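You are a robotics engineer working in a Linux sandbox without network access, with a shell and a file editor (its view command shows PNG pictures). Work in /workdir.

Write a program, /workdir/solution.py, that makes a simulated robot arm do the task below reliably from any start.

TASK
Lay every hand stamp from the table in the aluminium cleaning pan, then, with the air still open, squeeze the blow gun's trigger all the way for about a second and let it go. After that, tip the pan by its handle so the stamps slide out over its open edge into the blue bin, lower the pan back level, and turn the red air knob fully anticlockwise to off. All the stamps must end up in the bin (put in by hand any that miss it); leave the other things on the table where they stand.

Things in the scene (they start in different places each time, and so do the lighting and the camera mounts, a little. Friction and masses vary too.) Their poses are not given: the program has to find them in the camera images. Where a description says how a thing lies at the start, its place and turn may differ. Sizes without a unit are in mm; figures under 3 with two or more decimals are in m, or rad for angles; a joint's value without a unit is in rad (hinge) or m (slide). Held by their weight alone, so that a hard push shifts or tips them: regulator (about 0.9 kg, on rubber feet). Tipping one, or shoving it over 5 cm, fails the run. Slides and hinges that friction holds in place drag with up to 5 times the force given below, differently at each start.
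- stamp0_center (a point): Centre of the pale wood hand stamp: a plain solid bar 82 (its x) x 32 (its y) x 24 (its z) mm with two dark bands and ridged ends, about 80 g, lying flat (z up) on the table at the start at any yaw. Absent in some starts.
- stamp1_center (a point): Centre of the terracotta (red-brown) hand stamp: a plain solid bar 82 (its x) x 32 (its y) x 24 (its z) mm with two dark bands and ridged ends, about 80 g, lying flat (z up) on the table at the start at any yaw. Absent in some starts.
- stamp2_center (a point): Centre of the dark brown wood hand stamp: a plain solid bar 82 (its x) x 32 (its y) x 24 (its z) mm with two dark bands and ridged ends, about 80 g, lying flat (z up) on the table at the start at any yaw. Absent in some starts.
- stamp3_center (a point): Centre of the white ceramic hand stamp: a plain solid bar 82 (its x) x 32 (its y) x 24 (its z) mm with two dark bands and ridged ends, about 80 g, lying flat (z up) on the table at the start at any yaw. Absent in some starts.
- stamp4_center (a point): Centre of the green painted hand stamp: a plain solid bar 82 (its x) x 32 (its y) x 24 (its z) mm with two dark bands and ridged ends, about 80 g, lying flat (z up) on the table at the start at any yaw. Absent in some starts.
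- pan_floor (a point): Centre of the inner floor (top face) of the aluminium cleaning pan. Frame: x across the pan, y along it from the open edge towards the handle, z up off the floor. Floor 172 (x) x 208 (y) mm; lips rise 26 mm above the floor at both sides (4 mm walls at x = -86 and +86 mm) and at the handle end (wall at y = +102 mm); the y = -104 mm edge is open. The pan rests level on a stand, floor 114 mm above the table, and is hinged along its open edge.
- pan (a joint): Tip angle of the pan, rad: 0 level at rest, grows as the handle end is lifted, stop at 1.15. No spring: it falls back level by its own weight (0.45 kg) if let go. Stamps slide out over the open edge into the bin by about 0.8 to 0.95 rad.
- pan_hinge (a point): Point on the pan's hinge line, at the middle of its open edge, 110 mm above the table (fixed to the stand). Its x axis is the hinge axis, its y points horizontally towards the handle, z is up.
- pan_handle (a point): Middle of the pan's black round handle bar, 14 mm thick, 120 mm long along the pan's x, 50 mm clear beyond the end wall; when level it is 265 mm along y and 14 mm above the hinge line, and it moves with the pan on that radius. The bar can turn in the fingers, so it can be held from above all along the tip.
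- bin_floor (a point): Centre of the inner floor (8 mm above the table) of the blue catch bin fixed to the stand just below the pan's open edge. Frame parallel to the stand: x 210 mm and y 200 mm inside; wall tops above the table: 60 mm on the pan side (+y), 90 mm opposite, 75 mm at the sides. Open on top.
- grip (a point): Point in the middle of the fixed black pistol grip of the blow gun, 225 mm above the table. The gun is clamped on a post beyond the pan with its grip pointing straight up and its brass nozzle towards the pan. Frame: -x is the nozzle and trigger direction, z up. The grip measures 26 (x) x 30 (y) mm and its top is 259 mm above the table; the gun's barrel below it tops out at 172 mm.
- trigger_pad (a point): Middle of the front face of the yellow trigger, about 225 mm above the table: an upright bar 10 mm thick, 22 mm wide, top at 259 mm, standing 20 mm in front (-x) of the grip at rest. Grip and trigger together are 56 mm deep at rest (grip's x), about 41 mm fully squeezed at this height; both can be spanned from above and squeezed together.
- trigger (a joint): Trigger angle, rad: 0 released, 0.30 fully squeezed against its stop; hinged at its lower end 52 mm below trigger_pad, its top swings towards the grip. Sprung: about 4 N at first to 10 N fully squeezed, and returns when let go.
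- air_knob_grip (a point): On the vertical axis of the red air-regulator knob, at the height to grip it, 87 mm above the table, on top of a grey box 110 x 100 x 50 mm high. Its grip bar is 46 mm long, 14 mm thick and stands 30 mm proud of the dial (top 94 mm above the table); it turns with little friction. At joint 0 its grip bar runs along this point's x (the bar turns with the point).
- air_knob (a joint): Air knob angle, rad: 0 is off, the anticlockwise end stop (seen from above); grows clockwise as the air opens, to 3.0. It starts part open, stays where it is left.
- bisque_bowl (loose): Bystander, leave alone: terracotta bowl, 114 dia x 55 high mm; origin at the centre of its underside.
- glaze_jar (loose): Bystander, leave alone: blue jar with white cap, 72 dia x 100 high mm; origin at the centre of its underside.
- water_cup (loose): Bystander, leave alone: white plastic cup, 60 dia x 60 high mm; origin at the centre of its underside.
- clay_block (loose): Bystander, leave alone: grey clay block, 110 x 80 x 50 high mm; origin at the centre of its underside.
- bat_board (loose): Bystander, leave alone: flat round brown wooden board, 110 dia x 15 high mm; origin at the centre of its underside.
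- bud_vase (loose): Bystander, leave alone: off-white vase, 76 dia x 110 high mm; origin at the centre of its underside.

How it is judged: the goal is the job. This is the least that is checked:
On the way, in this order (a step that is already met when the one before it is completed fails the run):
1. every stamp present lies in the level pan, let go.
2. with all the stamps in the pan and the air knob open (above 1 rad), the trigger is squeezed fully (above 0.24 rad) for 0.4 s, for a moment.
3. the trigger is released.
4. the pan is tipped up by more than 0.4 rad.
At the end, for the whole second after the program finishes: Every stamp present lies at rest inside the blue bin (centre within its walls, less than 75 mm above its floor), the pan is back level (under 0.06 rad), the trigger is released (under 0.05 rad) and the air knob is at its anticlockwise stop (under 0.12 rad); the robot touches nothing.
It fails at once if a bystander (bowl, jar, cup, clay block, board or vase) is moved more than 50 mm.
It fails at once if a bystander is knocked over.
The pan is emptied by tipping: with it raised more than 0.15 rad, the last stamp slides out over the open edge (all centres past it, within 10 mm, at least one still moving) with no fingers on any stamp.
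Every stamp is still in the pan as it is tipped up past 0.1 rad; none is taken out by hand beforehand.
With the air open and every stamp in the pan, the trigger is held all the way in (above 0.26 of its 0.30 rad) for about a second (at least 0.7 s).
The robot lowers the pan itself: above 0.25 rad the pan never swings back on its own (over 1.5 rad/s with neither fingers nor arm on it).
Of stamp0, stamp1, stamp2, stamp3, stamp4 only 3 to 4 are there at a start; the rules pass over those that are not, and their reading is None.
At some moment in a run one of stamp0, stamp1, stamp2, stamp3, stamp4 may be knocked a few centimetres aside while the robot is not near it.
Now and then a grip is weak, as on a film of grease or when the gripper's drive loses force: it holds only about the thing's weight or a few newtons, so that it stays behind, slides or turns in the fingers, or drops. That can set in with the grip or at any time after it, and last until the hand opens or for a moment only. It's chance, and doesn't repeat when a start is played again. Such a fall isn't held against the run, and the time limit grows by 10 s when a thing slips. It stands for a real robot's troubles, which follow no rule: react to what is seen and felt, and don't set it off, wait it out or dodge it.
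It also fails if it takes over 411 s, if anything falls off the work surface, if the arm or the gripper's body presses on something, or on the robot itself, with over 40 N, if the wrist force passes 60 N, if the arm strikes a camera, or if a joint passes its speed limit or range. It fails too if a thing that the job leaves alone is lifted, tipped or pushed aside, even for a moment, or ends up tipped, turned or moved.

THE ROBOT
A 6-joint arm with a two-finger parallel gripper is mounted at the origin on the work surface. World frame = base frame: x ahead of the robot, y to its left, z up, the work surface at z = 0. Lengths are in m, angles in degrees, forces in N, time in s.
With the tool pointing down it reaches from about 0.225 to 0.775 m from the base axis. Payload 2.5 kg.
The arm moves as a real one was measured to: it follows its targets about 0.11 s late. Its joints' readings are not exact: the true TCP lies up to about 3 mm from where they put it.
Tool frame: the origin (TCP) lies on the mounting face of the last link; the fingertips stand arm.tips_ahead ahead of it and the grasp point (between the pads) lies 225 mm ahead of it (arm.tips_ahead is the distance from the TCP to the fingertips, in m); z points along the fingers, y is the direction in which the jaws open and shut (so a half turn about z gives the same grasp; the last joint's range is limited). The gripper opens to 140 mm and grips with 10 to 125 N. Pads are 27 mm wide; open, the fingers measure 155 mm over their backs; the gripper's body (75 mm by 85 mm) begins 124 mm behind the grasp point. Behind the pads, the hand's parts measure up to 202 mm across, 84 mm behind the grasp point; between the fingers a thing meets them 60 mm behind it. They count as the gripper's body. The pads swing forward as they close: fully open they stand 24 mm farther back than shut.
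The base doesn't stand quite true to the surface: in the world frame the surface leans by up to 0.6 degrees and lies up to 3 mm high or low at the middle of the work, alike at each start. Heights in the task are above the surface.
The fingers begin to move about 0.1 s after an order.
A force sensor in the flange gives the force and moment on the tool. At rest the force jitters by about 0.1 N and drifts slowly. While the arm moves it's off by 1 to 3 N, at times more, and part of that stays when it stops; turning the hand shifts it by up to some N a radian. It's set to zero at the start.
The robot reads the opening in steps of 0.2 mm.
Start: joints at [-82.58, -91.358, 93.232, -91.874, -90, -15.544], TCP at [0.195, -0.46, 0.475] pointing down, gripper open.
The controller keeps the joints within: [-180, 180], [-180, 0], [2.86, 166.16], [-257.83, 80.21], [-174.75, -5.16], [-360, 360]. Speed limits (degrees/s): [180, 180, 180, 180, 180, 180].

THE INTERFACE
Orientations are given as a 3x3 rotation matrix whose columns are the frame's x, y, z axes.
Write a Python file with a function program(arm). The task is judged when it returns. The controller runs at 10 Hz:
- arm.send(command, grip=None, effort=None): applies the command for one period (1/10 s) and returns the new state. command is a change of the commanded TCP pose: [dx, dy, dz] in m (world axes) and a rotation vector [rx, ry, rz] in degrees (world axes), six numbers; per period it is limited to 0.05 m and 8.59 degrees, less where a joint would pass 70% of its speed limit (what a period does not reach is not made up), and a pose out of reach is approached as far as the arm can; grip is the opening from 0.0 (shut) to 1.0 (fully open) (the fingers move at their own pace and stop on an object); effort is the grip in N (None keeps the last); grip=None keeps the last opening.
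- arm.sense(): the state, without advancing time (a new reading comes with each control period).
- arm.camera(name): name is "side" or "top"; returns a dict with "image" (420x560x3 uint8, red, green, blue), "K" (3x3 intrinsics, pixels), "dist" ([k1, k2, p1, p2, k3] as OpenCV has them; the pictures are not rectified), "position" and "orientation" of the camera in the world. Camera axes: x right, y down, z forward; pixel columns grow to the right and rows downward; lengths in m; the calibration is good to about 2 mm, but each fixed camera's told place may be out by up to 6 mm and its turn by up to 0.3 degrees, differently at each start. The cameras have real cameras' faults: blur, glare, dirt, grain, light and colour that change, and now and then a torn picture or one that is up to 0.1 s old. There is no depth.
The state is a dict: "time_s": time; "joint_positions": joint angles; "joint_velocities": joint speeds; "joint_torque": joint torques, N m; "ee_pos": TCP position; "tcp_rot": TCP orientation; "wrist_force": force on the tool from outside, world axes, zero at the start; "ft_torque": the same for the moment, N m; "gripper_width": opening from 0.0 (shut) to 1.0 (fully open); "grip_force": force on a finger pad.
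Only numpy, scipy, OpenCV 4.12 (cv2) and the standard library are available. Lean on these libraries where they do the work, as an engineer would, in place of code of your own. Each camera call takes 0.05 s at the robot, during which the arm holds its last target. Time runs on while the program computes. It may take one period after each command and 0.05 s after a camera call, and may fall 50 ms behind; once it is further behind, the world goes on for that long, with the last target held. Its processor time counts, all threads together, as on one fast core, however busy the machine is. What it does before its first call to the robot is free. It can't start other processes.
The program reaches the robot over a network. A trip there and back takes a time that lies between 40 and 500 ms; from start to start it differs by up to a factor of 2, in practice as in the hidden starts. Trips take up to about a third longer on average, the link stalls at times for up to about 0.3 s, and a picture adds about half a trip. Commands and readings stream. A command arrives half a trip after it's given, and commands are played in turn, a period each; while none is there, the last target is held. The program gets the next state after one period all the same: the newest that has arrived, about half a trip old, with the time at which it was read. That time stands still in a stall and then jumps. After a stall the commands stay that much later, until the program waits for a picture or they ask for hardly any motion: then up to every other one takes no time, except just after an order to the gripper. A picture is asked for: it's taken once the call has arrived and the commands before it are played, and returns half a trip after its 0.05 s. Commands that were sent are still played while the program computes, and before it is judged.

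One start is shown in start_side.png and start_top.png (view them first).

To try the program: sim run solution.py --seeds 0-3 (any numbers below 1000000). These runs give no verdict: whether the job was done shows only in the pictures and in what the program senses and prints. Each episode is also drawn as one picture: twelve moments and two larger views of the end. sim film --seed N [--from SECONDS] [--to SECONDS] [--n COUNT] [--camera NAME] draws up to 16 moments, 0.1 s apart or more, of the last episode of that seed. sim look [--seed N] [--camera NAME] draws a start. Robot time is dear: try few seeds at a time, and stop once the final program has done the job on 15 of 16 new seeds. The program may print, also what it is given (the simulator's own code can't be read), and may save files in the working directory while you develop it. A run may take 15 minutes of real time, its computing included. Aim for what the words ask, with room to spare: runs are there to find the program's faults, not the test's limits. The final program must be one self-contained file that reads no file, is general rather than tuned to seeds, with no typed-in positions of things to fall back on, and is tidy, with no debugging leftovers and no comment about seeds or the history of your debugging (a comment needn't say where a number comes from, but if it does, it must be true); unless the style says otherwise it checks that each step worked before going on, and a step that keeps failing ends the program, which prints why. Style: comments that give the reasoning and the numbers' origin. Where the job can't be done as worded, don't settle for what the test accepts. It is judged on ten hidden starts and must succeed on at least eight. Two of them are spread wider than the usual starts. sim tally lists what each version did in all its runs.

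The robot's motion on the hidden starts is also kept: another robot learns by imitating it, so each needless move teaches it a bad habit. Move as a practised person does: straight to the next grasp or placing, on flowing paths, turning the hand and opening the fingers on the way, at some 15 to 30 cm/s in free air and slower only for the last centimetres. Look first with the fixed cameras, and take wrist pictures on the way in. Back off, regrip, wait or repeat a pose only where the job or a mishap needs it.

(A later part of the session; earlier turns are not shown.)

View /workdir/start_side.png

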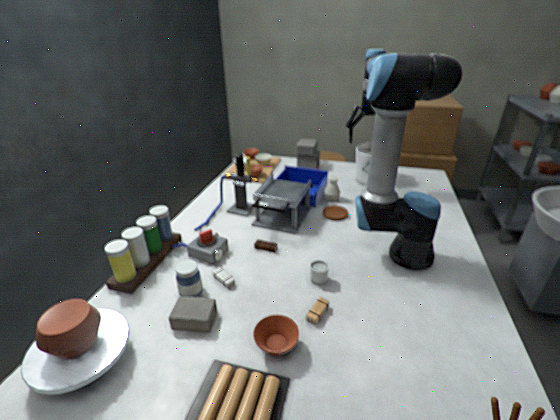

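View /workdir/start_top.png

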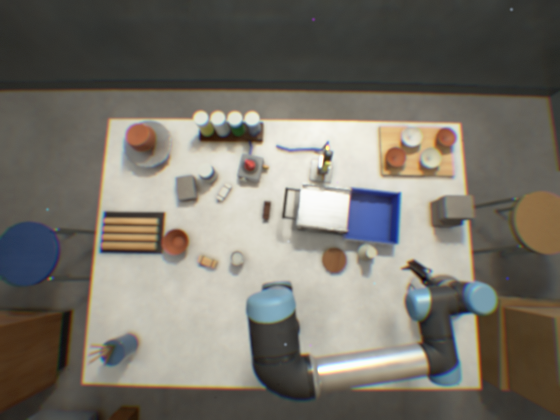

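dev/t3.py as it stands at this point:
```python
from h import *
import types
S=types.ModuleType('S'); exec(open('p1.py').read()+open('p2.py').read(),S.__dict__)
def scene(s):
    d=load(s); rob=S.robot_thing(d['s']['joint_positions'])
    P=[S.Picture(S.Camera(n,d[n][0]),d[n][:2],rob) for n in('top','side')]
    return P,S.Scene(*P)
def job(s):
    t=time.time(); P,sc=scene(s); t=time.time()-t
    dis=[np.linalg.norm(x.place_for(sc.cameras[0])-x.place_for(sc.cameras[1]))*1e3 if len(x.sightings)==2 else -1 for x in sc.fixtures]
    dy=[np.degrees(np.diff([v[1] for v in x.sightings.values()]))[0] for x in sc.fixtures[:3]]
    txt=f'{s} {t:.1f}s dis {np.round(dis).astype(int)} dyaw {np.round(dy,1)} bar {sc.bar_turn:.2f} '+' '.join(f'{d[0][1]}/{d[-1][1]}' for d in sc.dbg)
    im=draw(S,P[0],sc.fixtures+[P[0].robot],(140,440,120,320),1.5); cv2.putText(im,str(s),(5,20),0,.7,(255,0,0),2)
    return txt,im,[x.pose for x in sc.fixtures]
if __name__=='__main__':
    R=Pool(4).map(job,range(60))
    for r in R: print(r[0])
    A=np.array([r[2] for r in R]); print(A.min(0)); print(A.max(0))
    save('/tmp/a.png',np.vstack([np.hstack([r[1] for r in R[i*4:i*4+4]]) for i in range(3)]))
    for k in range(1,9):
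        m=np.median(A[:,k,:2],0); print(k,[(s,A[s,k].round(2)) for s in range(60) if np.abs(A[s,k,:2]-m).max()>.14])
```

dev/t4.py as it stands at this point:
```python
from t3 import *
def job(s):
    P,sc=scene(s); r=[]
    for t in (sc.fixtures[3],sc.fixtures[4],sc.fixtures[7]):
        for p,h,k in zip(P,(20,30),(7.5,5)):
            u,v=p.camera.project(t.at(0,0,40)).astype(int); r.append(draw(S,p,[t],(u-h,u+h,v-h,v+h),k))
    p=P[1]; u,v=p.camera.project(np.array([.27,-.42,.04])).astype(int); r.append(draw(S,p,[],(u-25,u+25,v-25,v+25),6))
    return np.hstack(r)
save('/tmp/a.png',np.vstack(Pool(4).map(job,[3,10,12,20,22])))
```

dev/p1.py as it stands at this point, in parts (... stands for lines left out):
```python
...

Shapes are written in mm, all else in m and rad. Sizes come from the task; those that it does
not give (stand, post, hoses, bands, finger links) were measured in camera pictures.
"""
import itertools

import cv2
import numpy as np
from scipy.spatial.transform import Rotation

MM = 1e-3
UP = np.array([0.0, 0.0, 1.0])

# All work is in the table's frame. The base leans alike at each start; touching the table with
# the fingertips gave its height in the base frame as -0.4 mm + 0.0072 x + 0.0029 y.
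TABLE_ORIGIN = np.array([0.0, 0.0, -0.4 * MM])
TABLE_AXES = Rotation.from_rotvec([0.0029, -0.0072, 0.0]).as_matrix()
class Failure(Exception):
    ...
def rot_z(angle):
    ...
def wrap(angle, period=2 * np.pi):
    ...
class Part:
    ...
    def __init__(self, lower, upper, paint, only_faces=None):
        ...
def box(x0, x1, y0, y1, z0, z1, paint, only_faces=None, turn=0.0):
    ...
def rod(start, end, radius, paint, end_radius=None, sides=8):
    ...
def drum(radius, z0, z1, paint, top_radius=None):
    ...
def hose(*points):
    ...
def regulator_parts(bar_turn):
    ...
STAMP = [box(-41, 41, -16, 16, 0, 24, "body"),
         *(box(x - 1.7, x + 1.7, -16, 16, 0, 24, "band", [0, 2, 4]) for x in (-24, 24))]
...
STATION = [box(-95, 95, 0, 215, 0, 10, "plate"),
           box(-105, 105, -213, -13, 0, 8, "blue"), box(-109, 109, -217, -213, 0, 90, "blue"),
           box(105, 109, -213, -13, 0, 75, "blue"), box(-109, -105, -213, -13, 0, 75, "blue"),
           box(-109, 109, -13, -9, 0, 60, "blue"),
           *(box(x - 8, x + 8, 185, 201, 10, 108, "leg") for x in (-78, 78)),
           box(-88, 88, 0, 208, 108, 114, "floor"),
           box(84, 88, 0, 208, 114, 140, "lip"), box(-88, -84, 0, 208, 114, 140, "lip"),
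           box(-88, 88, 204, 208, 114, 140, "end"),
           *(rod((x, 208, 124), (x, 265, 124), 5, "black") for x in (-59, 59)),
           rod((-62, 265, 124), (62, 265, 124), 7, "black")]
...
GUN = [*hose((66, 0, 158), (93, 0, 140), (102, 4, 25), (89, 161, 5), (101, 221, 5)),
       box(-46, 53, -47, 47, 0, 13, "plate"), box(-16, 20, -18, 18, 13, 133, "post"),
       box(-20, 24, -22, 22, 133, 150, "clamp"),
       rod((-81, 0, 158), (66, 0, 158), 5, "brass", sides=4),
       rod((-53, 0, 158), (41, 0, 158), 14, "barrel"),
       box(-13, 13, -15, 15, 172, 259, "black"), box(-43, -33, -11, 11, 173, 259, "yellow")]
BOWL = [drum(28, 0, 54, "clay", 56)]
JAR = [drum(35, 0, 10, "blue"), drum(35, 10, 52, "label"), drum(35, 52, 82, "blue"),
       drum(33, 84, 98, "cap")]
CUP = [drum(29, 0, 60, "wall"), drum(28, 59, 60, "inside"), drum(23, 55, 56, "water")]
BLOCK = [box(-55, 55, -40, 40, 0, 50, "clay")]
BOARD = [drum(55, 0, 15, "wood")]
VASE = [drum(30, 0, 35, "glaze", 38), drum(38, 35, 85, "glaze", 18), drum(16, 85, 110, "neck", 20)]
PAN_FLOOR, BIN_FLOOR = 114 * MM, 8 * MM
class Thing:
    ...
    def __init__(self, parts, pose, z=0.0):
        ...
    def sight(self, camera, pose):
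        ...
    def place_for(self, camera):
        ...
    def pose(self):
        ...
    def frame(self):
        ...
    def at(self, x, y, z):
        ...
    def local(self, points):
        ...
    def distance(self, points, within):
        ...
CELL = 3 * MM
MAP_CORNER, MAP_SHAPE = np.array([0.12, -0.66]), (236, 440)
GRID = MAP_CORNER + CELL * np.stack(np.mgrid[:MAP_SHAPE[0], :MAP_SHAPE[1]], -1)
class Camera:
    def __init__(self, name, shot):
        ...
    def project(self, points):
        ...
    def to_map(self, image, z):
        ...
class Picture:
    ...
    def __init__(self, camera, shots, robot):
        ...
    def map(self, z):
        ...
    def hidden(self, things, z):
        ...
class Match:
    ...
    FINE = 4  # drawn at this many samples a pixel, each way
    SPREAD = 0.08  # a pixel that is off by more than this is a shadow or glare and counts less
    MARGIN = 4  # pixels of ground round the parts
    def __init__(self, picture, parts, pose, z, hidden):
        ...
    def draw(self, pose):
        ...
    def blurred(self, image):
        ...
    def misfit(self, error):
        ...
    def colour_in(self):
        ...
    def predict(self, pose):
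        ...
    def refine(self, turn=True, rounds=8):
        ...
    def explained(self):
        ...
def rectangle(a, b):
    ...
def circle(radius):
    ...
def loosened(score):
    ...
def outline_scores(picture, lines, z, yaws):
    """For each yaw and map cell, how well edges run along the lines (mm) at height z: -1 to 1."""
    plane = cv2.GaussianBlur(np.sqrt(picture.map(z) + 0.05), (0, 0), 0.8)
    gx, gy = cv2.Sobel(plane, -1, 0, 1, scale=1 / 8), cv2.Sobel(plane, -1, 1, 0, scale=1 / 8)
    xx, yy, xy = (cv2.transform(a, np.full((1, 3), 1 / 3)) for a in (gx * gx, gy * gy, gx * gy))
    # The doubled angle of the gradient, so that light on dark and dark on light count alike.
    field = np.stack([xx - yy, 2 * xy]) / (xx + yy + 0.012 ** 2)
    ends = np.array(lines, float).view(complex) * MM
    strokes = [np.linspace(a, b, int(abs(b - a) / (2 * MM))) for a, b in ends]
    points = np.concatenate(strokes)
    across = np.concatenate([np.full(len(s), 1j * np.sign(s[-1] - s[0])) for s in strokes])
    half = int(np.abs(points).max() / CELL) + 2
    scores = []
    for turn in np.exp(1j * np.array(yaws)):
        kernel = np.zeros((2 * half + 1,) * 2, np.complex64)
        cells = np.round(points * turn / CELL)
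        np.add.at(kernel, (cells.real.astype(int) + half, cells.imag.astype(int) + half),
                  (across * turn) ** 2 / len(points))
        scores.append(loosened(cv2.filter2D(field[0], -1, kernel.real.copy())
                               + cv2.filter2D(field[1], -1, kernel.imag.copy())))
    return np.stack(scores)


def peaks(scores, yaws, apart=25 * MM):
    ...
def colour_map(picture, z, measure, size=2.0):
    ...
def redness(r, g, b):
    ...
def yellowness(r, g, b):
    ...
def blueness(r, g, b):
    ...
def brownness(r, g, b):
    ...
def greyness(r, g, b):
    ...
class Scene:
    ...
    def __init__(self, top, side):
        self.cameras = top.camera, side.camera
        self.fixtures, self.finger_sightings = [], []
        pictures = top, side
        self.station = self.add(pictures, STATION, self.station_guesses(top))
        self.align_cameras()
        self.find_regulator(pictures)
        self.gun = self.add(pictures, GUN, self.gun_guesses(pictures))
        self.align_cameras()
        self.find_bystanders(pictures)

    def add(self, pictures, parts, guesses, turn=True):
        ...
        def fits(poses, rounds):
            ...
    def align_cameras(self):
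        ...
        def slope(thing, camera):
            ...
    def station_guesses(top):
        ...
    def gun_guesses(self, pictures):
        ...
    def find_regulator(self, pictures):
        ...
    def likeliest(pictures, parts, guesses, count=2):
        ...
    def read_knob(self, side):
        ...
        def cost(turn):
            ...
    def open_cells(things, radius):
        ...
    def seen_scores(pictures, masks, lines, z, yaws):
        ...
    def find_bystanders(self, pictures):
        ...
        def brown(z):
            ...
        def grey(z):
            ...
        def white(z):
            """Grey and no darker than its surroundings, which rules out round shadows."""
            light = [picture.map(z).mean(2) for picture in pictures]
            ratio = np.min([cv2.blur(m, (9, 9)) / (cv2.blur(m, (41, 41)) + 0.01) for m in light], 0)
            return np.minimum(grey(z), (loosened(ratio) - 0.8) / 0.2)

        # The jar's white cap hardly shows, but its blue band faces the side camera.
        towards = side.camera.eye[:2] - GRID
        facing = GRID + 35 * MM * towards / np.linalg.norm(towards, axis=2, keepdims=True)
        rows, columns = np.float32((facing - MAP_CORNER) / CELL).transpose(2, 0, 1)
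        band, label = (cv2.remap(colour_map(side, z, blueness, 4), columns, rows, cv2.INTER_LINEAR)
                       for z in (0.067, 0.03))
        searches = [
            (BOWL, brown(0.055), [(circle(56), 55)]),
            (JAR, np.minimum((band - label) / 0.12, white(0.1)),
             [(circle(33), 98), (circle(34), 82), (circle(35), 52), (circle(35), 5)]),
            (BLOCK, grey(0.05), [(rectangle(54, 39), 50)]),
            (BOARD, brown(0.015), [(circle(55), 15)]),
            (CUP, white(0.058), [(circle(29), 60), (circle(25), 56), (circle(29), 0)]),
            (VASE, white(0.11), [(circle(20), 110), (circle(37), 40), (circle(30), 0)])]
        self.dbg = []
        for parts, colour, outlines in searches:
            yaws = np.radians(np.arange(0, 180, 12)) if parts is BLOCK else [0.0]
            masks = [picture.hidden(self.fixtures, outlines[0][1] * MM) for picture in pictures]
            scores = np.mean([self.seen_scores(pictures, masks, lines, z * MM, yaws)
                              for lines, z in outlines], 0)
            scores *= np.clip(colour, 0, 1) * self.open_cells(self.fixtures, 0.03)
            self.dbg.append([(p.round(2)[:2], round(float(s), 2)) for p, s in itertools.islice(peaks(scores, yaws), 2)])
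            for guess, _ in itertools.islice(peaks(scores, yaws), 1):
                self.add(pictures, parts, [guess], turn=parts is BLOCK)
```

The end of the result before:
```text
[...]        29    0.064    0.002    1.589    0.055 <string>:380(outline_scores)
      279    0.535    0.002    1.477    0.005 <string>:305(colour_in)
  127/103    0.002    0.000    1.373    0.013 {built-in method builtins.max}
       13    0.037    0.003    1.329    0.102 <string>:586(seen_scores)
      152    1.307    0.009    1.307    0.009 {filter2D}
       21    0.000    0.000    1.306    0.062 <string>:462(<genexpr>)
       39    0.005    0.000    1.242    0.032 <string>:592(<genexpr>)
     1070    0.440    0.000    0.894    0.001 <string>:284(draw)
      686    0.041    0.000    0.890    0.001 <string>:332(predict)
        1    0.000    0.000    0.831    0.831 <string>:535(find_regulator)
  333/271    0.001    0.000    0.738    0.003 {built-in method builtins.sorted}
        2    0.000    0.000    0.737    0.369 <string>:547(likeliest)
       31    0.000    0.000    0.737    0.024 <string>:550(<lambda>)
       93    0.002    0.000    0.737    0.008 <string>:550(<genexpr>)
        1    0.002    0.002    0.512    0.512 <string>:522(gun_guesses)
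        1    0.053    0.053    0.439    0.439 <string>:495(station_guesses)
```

```bash
cd /workdir/dev; cat > t4.py <<'E'
from t3 import *
def job(s):
    P,sc=scene(s)
    return np.hstack([draw(S,P[0],sc.fixtures,(150,330,110,290),2),draw(S,P[1],sc.fixtures,(110,390,190,370),2)])
R=Pool(4).map(job,[39,7,27,28,8,20,36,54])
save('/tmp/a.png',np.vstack([np.hstack(R[i:i+2]) for i in (0,2,4,6)]))
E
python3 t4.py
```

View /tmp/a.png

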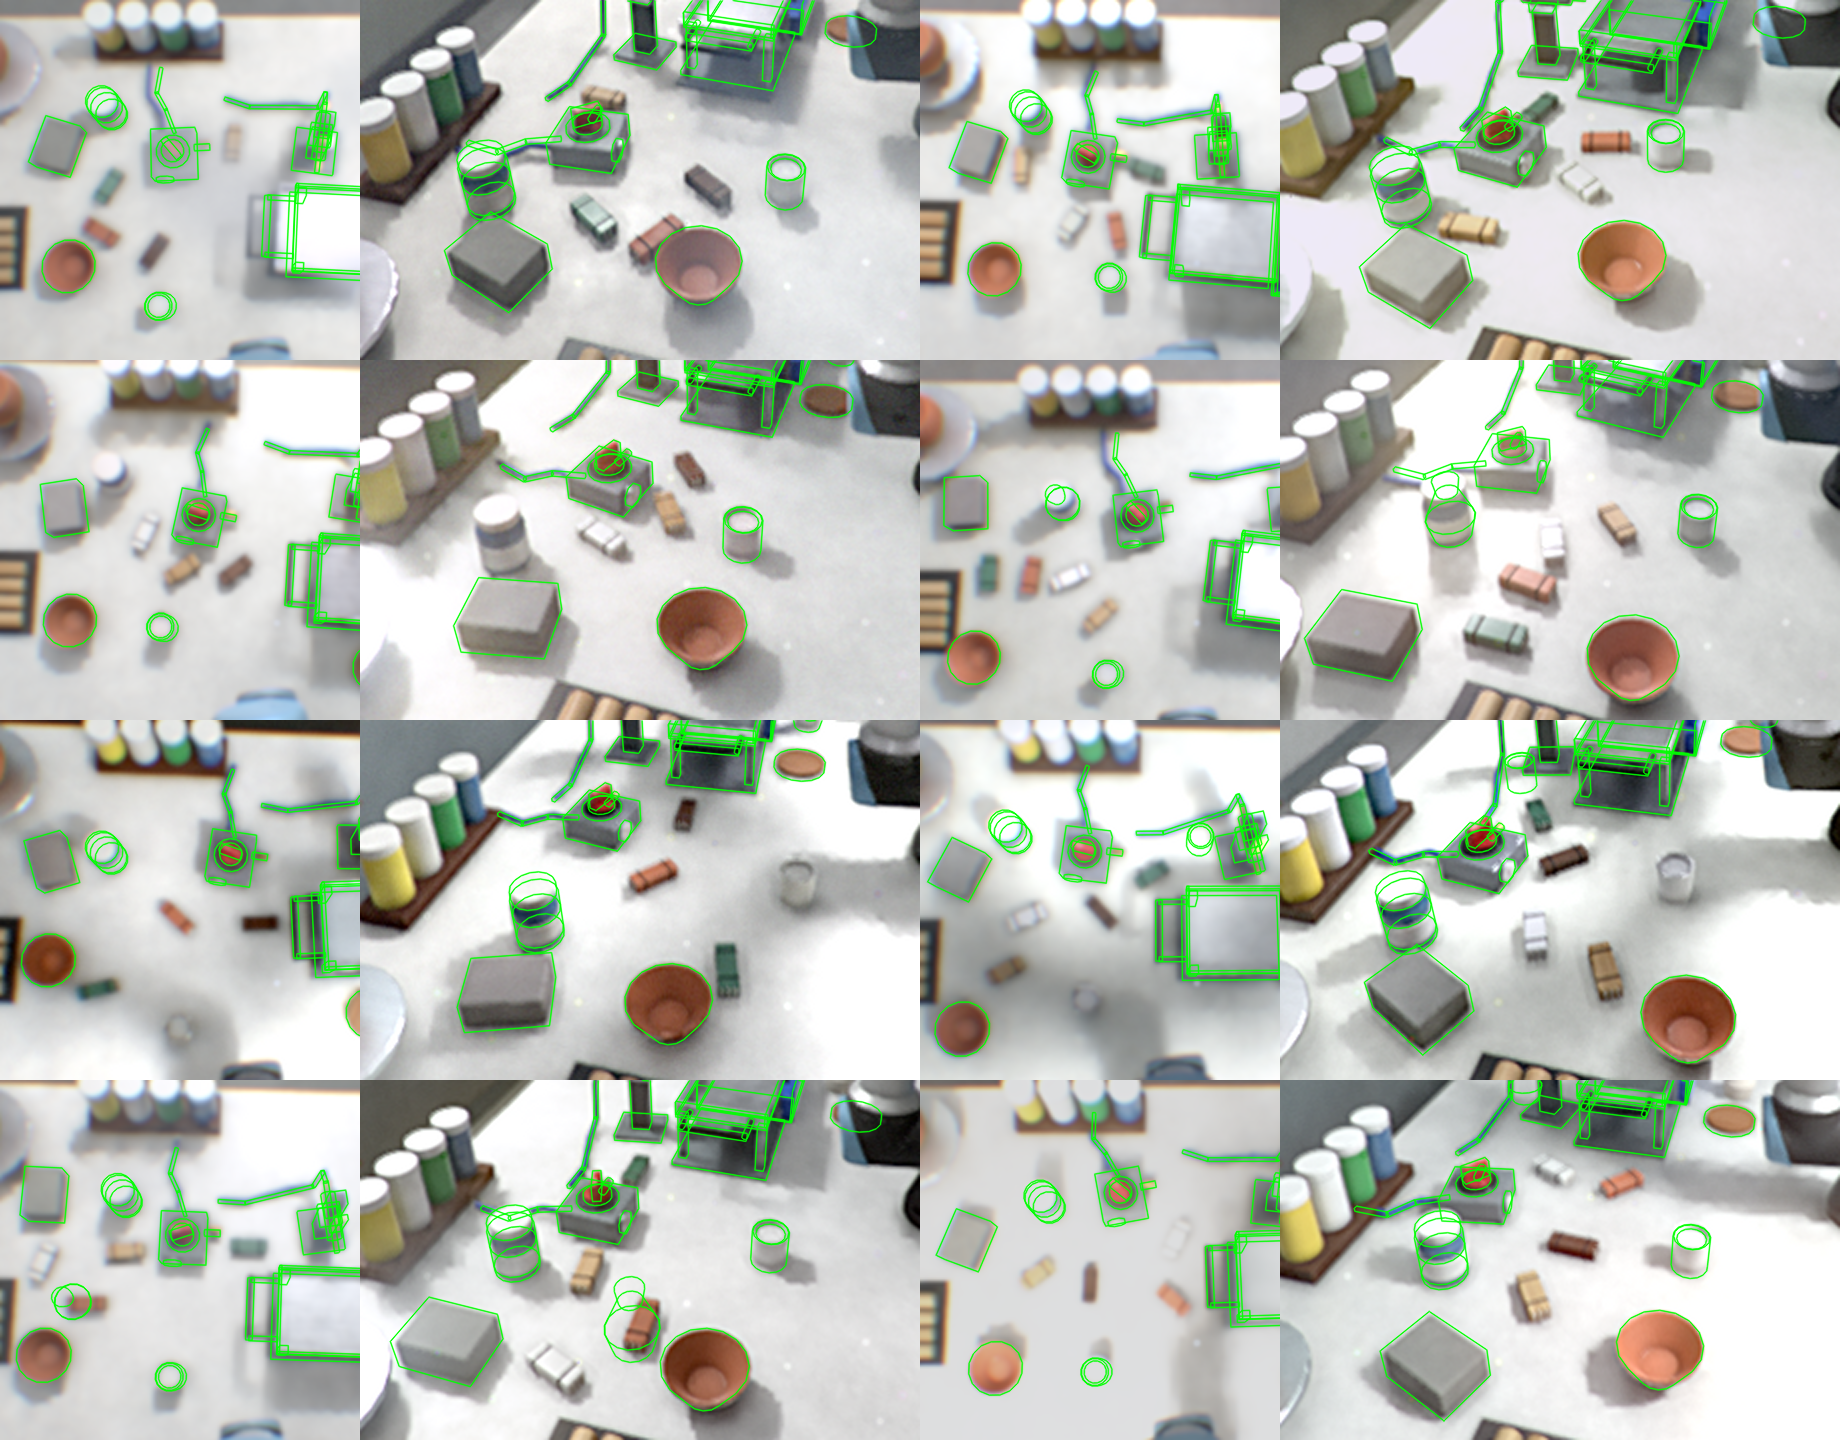

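```bash
cd /workdir/dev; python3 - <<'E'
s=open('p1.py').read()
s=s.replace('import numpy as np\n','import numpy as np\nfrom scipy import fft\n')
a=s.index('    half = int(np.abs(points)'); b=s.index('def peaks')
s=s[:a]+'''    size = 270, 480  # the map and room for the outline to overhang it
    spectrum, scores = fft.rfft2(field, size), []
    for turn in np.exp(1j * np.array(yaws)):
        kernel = np.zeros(size, np.complex64)
        cells = np.round(points * turn / CELL)
        np.add.at(kernel, (cells.real.astype(int), cells.imag.astype(int)),
                  (across * turn) ** 2 / len(points))
        product = spectrum * fft.rfft2(np.stack([kernel.real, kernel.imag])).conj()
        scores.append(loosened(fft.irfft2(product.sum(0), size)[:MAP_SHAPE[0], :MAP_SHAPE[1]]))
    return np.stack(scores)


'''+s[b:]
s+='''
    def find_stamps(self, pictures, z, region, others=(), tries=9):
        masks = [picture.hidden([*self.fixtures, *others], z + 0.012) for picture in pictures]
        yaws = np.radians(np.arange(0, 180, 10))
        lines = rectangle(41, 16) + [(x + dx, -16, x + dx, 16) for x in (-24, 24) for dx in (-4, 4)]
        scores = self.seen_scores(pictures, masks, lines, z + 0.022, yaws) * region
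        out = []
        for guess, score in itertools.islice(peaks(scores, yaws, 0.035), tries):
            ms = [Match(picture, STAMP, guess, z, mask) for picture, mask in zip(pictures, masks)]
            ms = [m.refine(rounds=5) if m.visible > .4 else None for m in ms]
            out.append((guess, score, ms))
        return out
'''
s=s.replace('''        self.find_bystanders(pictures)
''','''        self.find_bystanders(pictures)
''').replace('''[(circle(29), 60), (circle(25), 56), (circle(29), 0)]),
            (VASE, white(0.11), [(circle(20), 110), (circle(37), 40), (circle(30), 0)])]''','''[(circle(29), 60), (circle(25), 56), (circle(29), 0)])]''')
s=s.replace("(band - label) / 0.12, white(0.1))","(band - label) / 0.04, np.maximum(white(0.1), 0.5))").replace("(CUP, white(0.058)","(CUP, np.maximum(white(0.058), 0.3)")
s=s.replace("(loosened(ratio) - 0.8) / 0.2","(loosened(ratio) - 0.75) / 0.2")
s=s.replace('''            for guess, _ in itertools.islice(peaks(scores, yaws), 1):
                self.add(pictures, parts, [guess], turn=parts is BLOCK)''','''            cs = list(itertools.islice(peaks(scores, yaws), 3))
            ex = [[Match(p, parts, g, 0, m).refine(parts is BLOCK, 2).explained() for p, m in zip(pictures, masks)] for g, _ in cs]
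            self.dbg[-1] = [(g.round(2)[:2], round(float(s), 2), np.round(e, 2)) for (g, s), e in zip(cs, ex)]
            self.add(pictures, parts, [cs[0][0]], turn=parts is BLOCK)''')
open('p1.py','w').write(s)
E
cat > t5.py <<'E'
from t3 import *
def job(s):
    P,sc=scene(s); t=time.time()
    C=sc.find_stamps(P,0.0,sc.open_cells(sc.fixtures,.012)); t=time.time()-t
    rows=[]
    for g,score,ms in C:
        r=dict(s=s,g=g,score=score,m=[None if m is None else dict(pose=m.pose,ex=m.explained(),vis=m.visible,col=m.colours,rms=np.sqrt(np.mean(m.error**2))) for m in ms])
        r['im']=np.hstack([cv2.resize(cv2.warpAffine(p.map(.024),cv2.getRotationMatrix2D(tuple(((g[:2]-S.MAP_CORNER)/S.CELL)[::-1]),-np.degrees(g[2]),1)+np.c_[np.zeros((2,2)),(12,20)-((g[:2]-S.MAP_CORNER)/S.CELL)[::-1]],(24,40)),None,fx=2,fy=2) for p in P])*200
        rows.append(r)
    return rows,sc.dbg,[x.pose for x in sc.fixtures],t
if __name__=='__main__':
    R=Pool(4).map(job,range(60)); pickle.dump(R,open('t5.pkl','wb'))
    for s,(rows,dbg,poses,t) in enumerate(R):
        print(s,round(t,1),'reg',poses[1][2].round(2),'jar',*[f'{d[1]}{d[2]}' for d in dbg[1][:2]],poses[4][:2].round(2),'cup',*[f'{d[0]}{d[1]}{d[2]}' for d in dbg[4]])
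    cols=[]
    for c in range(3):
        col=[]
        for s in range(c*20,c*20+20):
            ims=[]
            for r in R[s][0][:6]:
                im=r['im'].clip(0,255).astype(np.uint8); cv2.putText(im,'%d:%.2f'%(s,r['score']),(0,10),0,.4,(255,0,0),1); ims.append(np.pad(im,((0,2),(0,4),(0,0))))
            col.append(np.hstack(ims))
        cols.append(np.pad(np.vstack(col),((0,0),(0,20),(0,0))))
    save('/tmp/a.png',np.hstack(cols))
E
python3 t5.py
```

View /tmp/a.png

```text
0 0.7 reg -0.3 jar 0.38[0.76 0.51] 0.2[-0.02  0.51] [0.63 0.37] cup [0.29 0.22]0.46[0.65 0.25] [ 0.65 -0.31]0.27[0.35 0.4 ] [ 0.76 -0.3 ]0.26[0.44 0.32]
1 0.6 reg 0.07 jar 0.32[0.77 0.6 ] 0.16[ 0.42 -0.05] [0.64 0.39] cup [0.26 0.22]0.5[0.61 0.22] [0.45 0.48]0.21[0.23 0.17] [ 0.73 -0.3 ]0.2[-0.16  0.33]
2 0.7 reg -0.21 jar 0.31[0.72 0.52] 0.16[ 0.04 -0.01] [0.69 0.38] cup [0.29 0.24]0.45[0.61 0.14] [ 0.32 -0.38]0.25[0.3  0.29] [ 0.64 -0.23]0.24[0.28 0.27]
3 0.7 reg 0.04 jar 0.39[0.78 0.43] 0.2[-0.03 -0.06] [0.71 0.32] cup [0.29 0.25]0.46[0.66 0.27] [0.42 0.1 ]0.25[0.41 0.25] [ 0.67 -0.22]0.23[0.45 0.5 ]
4 0.7 reg 0.03 jar 0.44[0.82 0.37] 0.16[ 0.51 -0.17] [0.7  0.36] cup [0.25 0.19]0.45[0.67 0.07] [ 0.24 -0.38]0.33[-0.16  0.22] [ 0.68 -0.21]0.28[-0.6  0.3]
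5 0.6 reg -0.15 jar 0.28[0.8  0.69] 0.16[0.48 0.15] [0.65 0.37] cup [0.26 0.19]0.36[0.7  0.34] [ 0.65 -0.31]0.28[0.57 0.62] [ 0.76 -0.3 ]0.24[0.18 0.3 ]
6 0.8 reg 0.29 jar 0.38[0.86 0.51] 0.16[0.26 0.05] [0.69 0.34] cup [0.33 0.19]0.51[0.72 0.18] [0.55 0.22]0.27[ 0.33 -0.05] [ 0.29 -0.51]0.27[0.07 0.44]
7 0.5 reg -0.13 jar 0.28[0.81 0.59] 0.2[ 0.28 -0.12] [0.69 0.39] cup [0.33 0.19]0.43[0.51 0.09] [0.3  0.07]0.28[ 0.67 -0.41] [ 0.21 -0.21]0.24[-0.18  0.31]
8 0.7 reg -0.12 jar 0.38[0.76 0.37] 0.21[0.38 0.17] [0.63 0.35] cup [ 0.76 -0.66]0.28[0.3 0.3] [0.26 0.18]0.24[0.66 0.37] [ 0.77 -0.28]0.24[0.05 0.36]
9 0.8 reg -0.26 jar 0.34[0.6  0.67] 0.22[0.26 0.29] [0.63 0.37] cup [0.29 0.22]0.33[0.47 0.28] [ 0.77 -0.65]0.22[0.5  0.25] [0.75 0.19]0.22[ 0.33 -0.03]
10 0.8 reg -0.08 jar 0.5[0.74 0.59] 0.21[ 0.48 -0.17] [0.76 0.34] cup [0.27 0.19]0.38[0.6  0.06] [ 0.77 -0.65]0.23[0.53 0.38] [0.7  0.31]0.22[0.16 0.03]
11 0.7 reg 0.05 jar 0.35[0.74 0.62] 0.19[ 0.48 -0.01] [0.68 0.3 ] cup [0.28 0.19]0.36[0.57 0.2 ] [ 0.7  -0.23]0.25[-0.47  0.32] [ 0.22 -0.49]0.22[0.15 0.41]
12 0.8 reg -0.24 jar 0.48[0.82 0.75] 0.23[0.48 0.38] [0.65 0.33] cup [0.29 0.19]0.54[0.71 0.39] [0.28 0.22]0.29[0.14 0.1 ] [ 0.74 -0.12]0.27[ 0.15 -0.09]
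13 0.7 reg 0.27 jar 0.41[0.69 0.63] 0.17[ 0.22 -0.16] [0.63 0.36] cup [0.34 0.25]0.49[0.63 0.51] [ 0.73 -0.14]0.25[0.15 0.3 ] [0.58 0.11]0.22[0.41 0.05]
14 0.7 reg -0.26 jar 0.35[0.79 0.74] 0.17[ 0.62 -0.02] [0.63 0.31] cup [0.27 0.2 ]0.51[0.7  0.36] [ 0.65 -0.17]0.24[ 0.12 -0.16] [ 0.7  -0.31]0.22[0.06 0.24]
15 0.6 reg 0.28 jar 0.41[0.83 0.66] 0.22[0.35 0.35] [0.72 0.35] cup [0.3  0.23]0.53[0.62 0.35] [0.29 0.25]0.26[0.11 0.07] [0.77 0.39]0.25[ 0.59 -0.03]
16 0.7 reg 0.18 jar 0.43[0.82 0.53] 0.16[0.54 0.17] [0.64 0.36] cup [0.27 0.25]0.48[0.64 0.5 ] [0.48 0.03]0.27[0.49 0.08] [0.27 0.27]0.27[0.25 0.02]
17 0.5 reg 0.1 jar 0.39[0.65 0.54] 0.17[0.07 0.18] [0.66 0.37] cup [0.27 0.22]0.52[0.62 0.42] [ 0.68 -0.17]0.39[0.57 0.33] [0.75 0.29]0.23[0.25 0.11]
18 0.6 reg 0.22 jar 0.34[0.78 0.4 ] 0.19[ 0.36 -0.05] [0.61 0.37] cup [0.29 0.2 ]0.32[0.61 0.15] [ 0.77 -0.23]0.28[-0.09  0.47] [ 0.77 -0.64]0.25[0.4  0.35]
19 0.5 reg 0.01 jar 0.47[0.84 0.61] 0.23[0.29 0.25] [0.71 0.32] cup [0.26 0.21]0.53[0.73 0.51] [0.25 0.23]0.29[0.18 0.12] [ 0.72 -0.24]0.24[0.07 0.31]
20 0.8 reg -0.11 jar 0.45[0.77 0.43] 0.21[ 0.33 -0.21] [0.68 0.38] cup [0.32 0.21]0.31[0.49 0.31] [ 0.68 -0.04]0.3[-0.1  -0.21] [ 0.78 -0.66]0.28[0.38 0.19]
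21 0.5 reg 0.17 jar 0.37[0.73 0.56] 0.15[-0.1   0.19] [0.7 0.4] cup [0.28 0.22]0.46[0.68 0.17] [ 0.75 -0.31]0.25[-1.11  0.33] [0.48 0.39]0.24[0.35 0.04]
22 0.5 reg -0.27 jar 0.43[0.81 0.65] 0.24[ 0.57 -0.5 ] [0.69 0.36] cup [0.3 0.2]0.36[0.71 0.25] [0.76 0.17]0.24[ 0.19 -0.33] [ 0.37 -0.12]0.23[ 0.35 -0.3 ]
23 0.8 reg -0.07 jar 0.47[0.78 0.68] 0.17[0.19 0.  ] [0.72 0.32] cup [0.32 0.18]0.51[0.67 0.23] [ 0.72 -0.31]0.34[-0.6   0.42] [ 0.25 -0.17]0.28[0.49 0.24]
24 0.9 reg -0.02 jar 0.4[0.79 0.48] 0.21[0.36 0.1 ] [0.67 0.37] cup [0.27 0.25]0.44[0.66 0.11] [ 0.6 -0.3]0.31[ 0.36 -0.13] [ 0.75 -0.3 ]0.29[-0.11  0.35]
25 0.6 reg 0.35 jar 0.42[0.67 0.61] 0.18[ 0.33 -0.07] [0.7  0.36] cup [0.25 0.24]0.49[0.55 0.39] [0.74 0.41]0.28[0.36 0.28] [0.76 0.29]0.23[ 0.22 -0.95]
26 0.6 reg -0.06 jar 0.37[0.86 0.57] 0.17[ 0.61 -0.04] [0.66 0.35] cup [0.26 0.2 ]0.43[0.73 0.12] [ 0.72 -0.27]0.27[-0.57  0.34] [ 0.77 -0.65]0.26[ 0.44 -1.49]
27 0.6 reg -0.17 jar 0.15[0.39 0.51] 0.13[0.37 0.1 ] [ 0.35 -0.53] cup [0.33 0.25]0.54[0.7  0.27] [0.7  0.33]0.31[0.08 0.21] [ 0.25 -0.44]0.24[ 0.36 -0.36]
28 0.6 reg 0.14 jar 0.12[0.13 0.23] 0.11[ 0.11 -0.06] [ 0.36 -0.52] cup [0.27 0.2 ]0.54[0.66 0.41] [ 0.29 -0.5 ]0.28[0.09 0.2 ] [0.68 0.27]0.26[0.04 0.38]
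29 0.6 reg 0.14 jar 0.31[0.69 0.55] 0.19[ 0.13 -0.11] [0.66 0.37] cup [0.26 0.19]0.42[0.63 0.21] [ 0.31 -0.37]0.27[0.47 0.23] [ 0.67 -0.26]0.24[0.42 0.22]
30 0.6 reg 0.16 jar 0.4[0.8  0.72] 0.19[0.31 0.39] [0.7  0.34] cup [0.27 0.2 ]0.54[0.68 0.55] [ 0.75 -0.64]0.27[0.34 0.44] [0.27 0.22]0.26[0.14 0.2 ]
31 0.6 reg 0.38 jar 0.4[0.81 0.45] 0.17[ 0.38 -0.35] [0.71 0.35] cup [0.29 0.19]0.46[0.62 0.24] [ 0.76 -0.37]0.27[0.17 0.48] [ 0.77 -0.66]0.26[ 0.41 -0.33]
32 0.5 reg 0.07 jar 0.31[0.74 0.3 ] 0.21[0.48 0.67] [0.69 0.34] cup [0.28 0.22]0.48[0.67 0.45] [ 0.26 -0.38]0.28[0.56 0.19] [0.66 0.39]0.25[ 0.26 -0.08]
33 0.6 reg -0.27 jar 0.45[0.79 0.55] 0.23[0.35 0.03] [0.67 0.31] cup [0.3  0.21]0.48[0.55 0.1 ] [ 0.29 -0.44]0.32[0.69 0.1 ] [0.5  0.29]0.27[0.22 0.06]
34 0.5 reg 0.17 jar 0.44[0.76 0.76] 0.18[0.3  0.04] [0.7  0.29] cup [0.32 0.23]0.55[0.66 0.43] [ 0.28 -0.27]0.25[0.41 0.04] [ 0.74 -0.65]0.25[0.45 0.34]
35 0.6 reg -0.19 jar 0.42[0.79 0.48] 0.26[ 0.45 -0.12] [0.66 0.31] cup [0.25 0.21]0.53[0.66 0.17] [ 0.35 -0.33]0.38[ 0.55 -0.26] [ 0.35 -0.44]0.28[-0.25  0.33]
36 0.5 reg -0.02 jar 0.29[0.76 0.63] 0.13[ 0.3  -0.17] [0.67 0.31] cup [0.29 0.19]0.51[0.67 0.25] [0.46 0.01]0.26[-0.38 -0.1 ] [ 0.82 -0.59]0.24[0.49 0.3 ]
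37 0.6 reg 0.18 jar 0.34[0.77 0.73] 0.22[0.52 0.65] [0.68 0.34] cup [0.29 0.24]0.36[0.56 0.38] [ 0.6 -0.3]0.25[0.73 0.35] [ 0.73 -0.28]0.24[0.59 0.31]
38 0.6 reg 0.78 jar 0.36[0.63 0.57] 0.16[-0.33 -0.24] [0.64 0.34] cup [0.28 0.21]0.54[0.68 0.41] [0.42 0.47]0.29[ 0.35 -0.  ] [0.76 0.23]0.27[-0.01 -0.12]
39 0.5 reg 0.04 jar 0.4[0.82 0.6 ] 0.18[0.32 0.3 ] [0.71 0.36] cup [0.27 0.23]0.51[0.55 0.48] [ 0.74 -0.65]0.26[0.46 0.38] [ 0.7  -0.15]0.24[-0.36  0.24]
40 0.7 reg -0.24 jar 0.36[0.81 0.64] 0.28[0.44 0.05] [0.67 0.38] cup [0.25 0.19]0.51[0.7  0.48] [ 0.63 -0.14]0.3[0.63 0.25] [ 0.75 -0.12]0.26[0.51 0.28]
41 0.6 reg 0.31 jar 0.42[0.87 0.49] 0.18[ 0.46 -0.06] [0.63 0.37] cup [0.26 0.22]0.5[0.69 0.28] [0.52 0.07]0.28[-0.33 -0.09] [0.74 0.35]0.25[ 0.35 -0.23]
42 0.8 reg 0.32 jar 0.5[0.76 0.53] 0.17[ 0.23 -0.32] [0.71 0.33] cup [0.28 0.2 ]0.5[0.65 0.18] [ 0.68 -0.01]0.29[ 0.1  -0.13] [0.64 0.27]0.29[0.37 0.13]
43 0.9 reg 0.31 jar 0.32[0.75 0.59] 0.19[0.04 0.27] [0.65 0.37] cup [0.29 0.25]0.54[0.61 0.4 ] [0.66 0.27]0.26[-0.   -0.04] [0.46 0.25]0.26[0.32 0.22]
44 0.5 reg -0.02 jar 0.35[0.79 0.47] 0.25[0.02 0.34] [0.69 0.33] cup [0.28 0.23]0.42[0.71 0.14] [0.34 0.38]0.27[ 0.08 -0.19] [ 0.27 -0.42]0.26[0.37 0.02]
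45 0.5 reg 0.28 jar 0.37[0.74 0.69] 0.17[ 0.27 -0.09] [0.63 0.37] cup [0.31 0.19]0.43[0.63 0.21] [0.37 0.28]0.26[ 0.28 -0.01] [ 0.23 -0.17]0.25[0.13 0.35]
46 0.6 reg 0.03 jar 0.45[0.78 0.31] 0.22[ 0.44 -0.16] [0.7  0.36] cup [0.27 0.24]0.5[0.7  0.24] [0.79 0.3 ]0.27[ 0.32 -0.23] [0.72 0.29]0.25[ 0.13 -0.11]
47 0.6 reg 0.25 jar 0.35[0.86 0.59] 0.16[ 0.72 -0.19] [0.65 0.33] cup [0.32 0.18]0.41[0.67 0.21] [0.31 0.32]0.28[0.28 0.35] [0.31 0.35]0.26[0.06 0.23]
48 0.7 reg -0.24 jar 0.38[0.78 0.54] 0.19[ 0.22 -0.  ] [0.62 0.34] cup [0.3  0.18]0.45[0.7  0.03] [0.58 0.4 ]0.25[ 0.06 -0.02] [0.76 0.22]0.24[0.35 0.01]
49 0.8 reg 0.13 jar 0.32[0.68 0.54] 0.17[ 0.46 -0.23] [0.62 0.38] cup [0.31 0.23]0.42[0.68 0.25] [ 0.65 -0.37]0.27[0.48 0.27] [0.42 0.33]0.26[0.22 0.15]
50 0.5 reg -0.01 jar 0.43[0.72 0.61] 0.21[0.22 0.42] [0.66 0.29] cup [0.27 0.22]0.46[0.62 0.38] [0.27 0.25]0.25[0.41 0.12] [ 0.64 -0.05]0.24[ 0.18 -0.05]
51 0.5 reg 0.25 jar 0.37[0.64 0.49] 0.18[ 0.42 -0.11] [0.63 0.36] cup [0.32 0.23]0.46[0.62 0.32] [ 0.65 -0.21]0.3[0.54 0.36] [ 0.76 -0.65]0.22[0.47 0.24]
52 0.8 reg 0.03 jar 0.46[0.81 0.59] 0.19[ 0.32 -0.01] [0.73 0.3 ] cup [0.32 0.23]0.52[0.78 0.31] [ 0.71 -0.33]0.27[-1.01  0.29] [ 0.72 -0.36]0.26[0.03 0.08]
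53 0.5 reg -0.09 jar 0.44[0.78 0.74] 0.19[0.33 0.38] [0.63 0.31] cup [0.3  0.26]0.55[0.71 0.53] [ 0.7  -0.05]0.27[ 0.06 -0.01] [0.29 0.28]0.26[0.24 0.15]
54 0.6 reg 0.18 jar 0.39[0.79 0.59] 0.16[0.2  0.18] [0.66 0.32] cup [0.29 0.2 ]0.3[0.56 0.23] [ 0.75 -0.26]0.27[-0.51  0.22] [ 0.27 -0.51]0.21[0.22 0.39]
55 0.7 reg 0.11 jar 0.35[0.81 0.66] 0.17[0.28 0.15] [0.66 0.33] cup [0.28 0.27]0.46[0.54 0.18] [ 0.77 -0.66]0.27[0.45 0.15] [0.62 0.39]0.23[ 0.56 -0.01]
56 0.8 reg 0.11 jar 0.32[0.63 0.48] 0.14[ 0.48 -0.06] [0.68 0.37] cup [0.32 0.21]0.32[0.48 0.2 ] [0.48 0.46]0.25[0.07 0.07] [ 0.74 -0.22]0.22[0.38 0.1 ]
57 0.9 reg 0.03 jar 0.34[0.72 0.72] 0.18[ 0.6  -0.18] [0.65 0.32] cup [0.31 0.19]0.45[0.63 0.09] [0.6  0.37]0.28[ 0.44 -0.04] [0.4  0.48]0.24[0.3  0.15]
58 0.8 reg -0.11 jar 0.41[0.87 0.57] 0.18[0.57 0.02] [0.66 0.34] cup [0.27 0.19]0.44[0.73 0.22] [ 0.72 -0.36]0.26[0.16 0.27] [ 0.71 -0.32]0.25[-0.96  0.22]
59 0.5 reg 0.18 jar 0.34[0.81 0.47] 0.18[ 0.62 -0.14] [0.65 0.33] cup [0.3  0.26]0.44[0.68 0.19] [0.53 0.33]0.23[ 0.21 -0.32] [ 0.66 -0.29]0.22[0.33 0.38]
```

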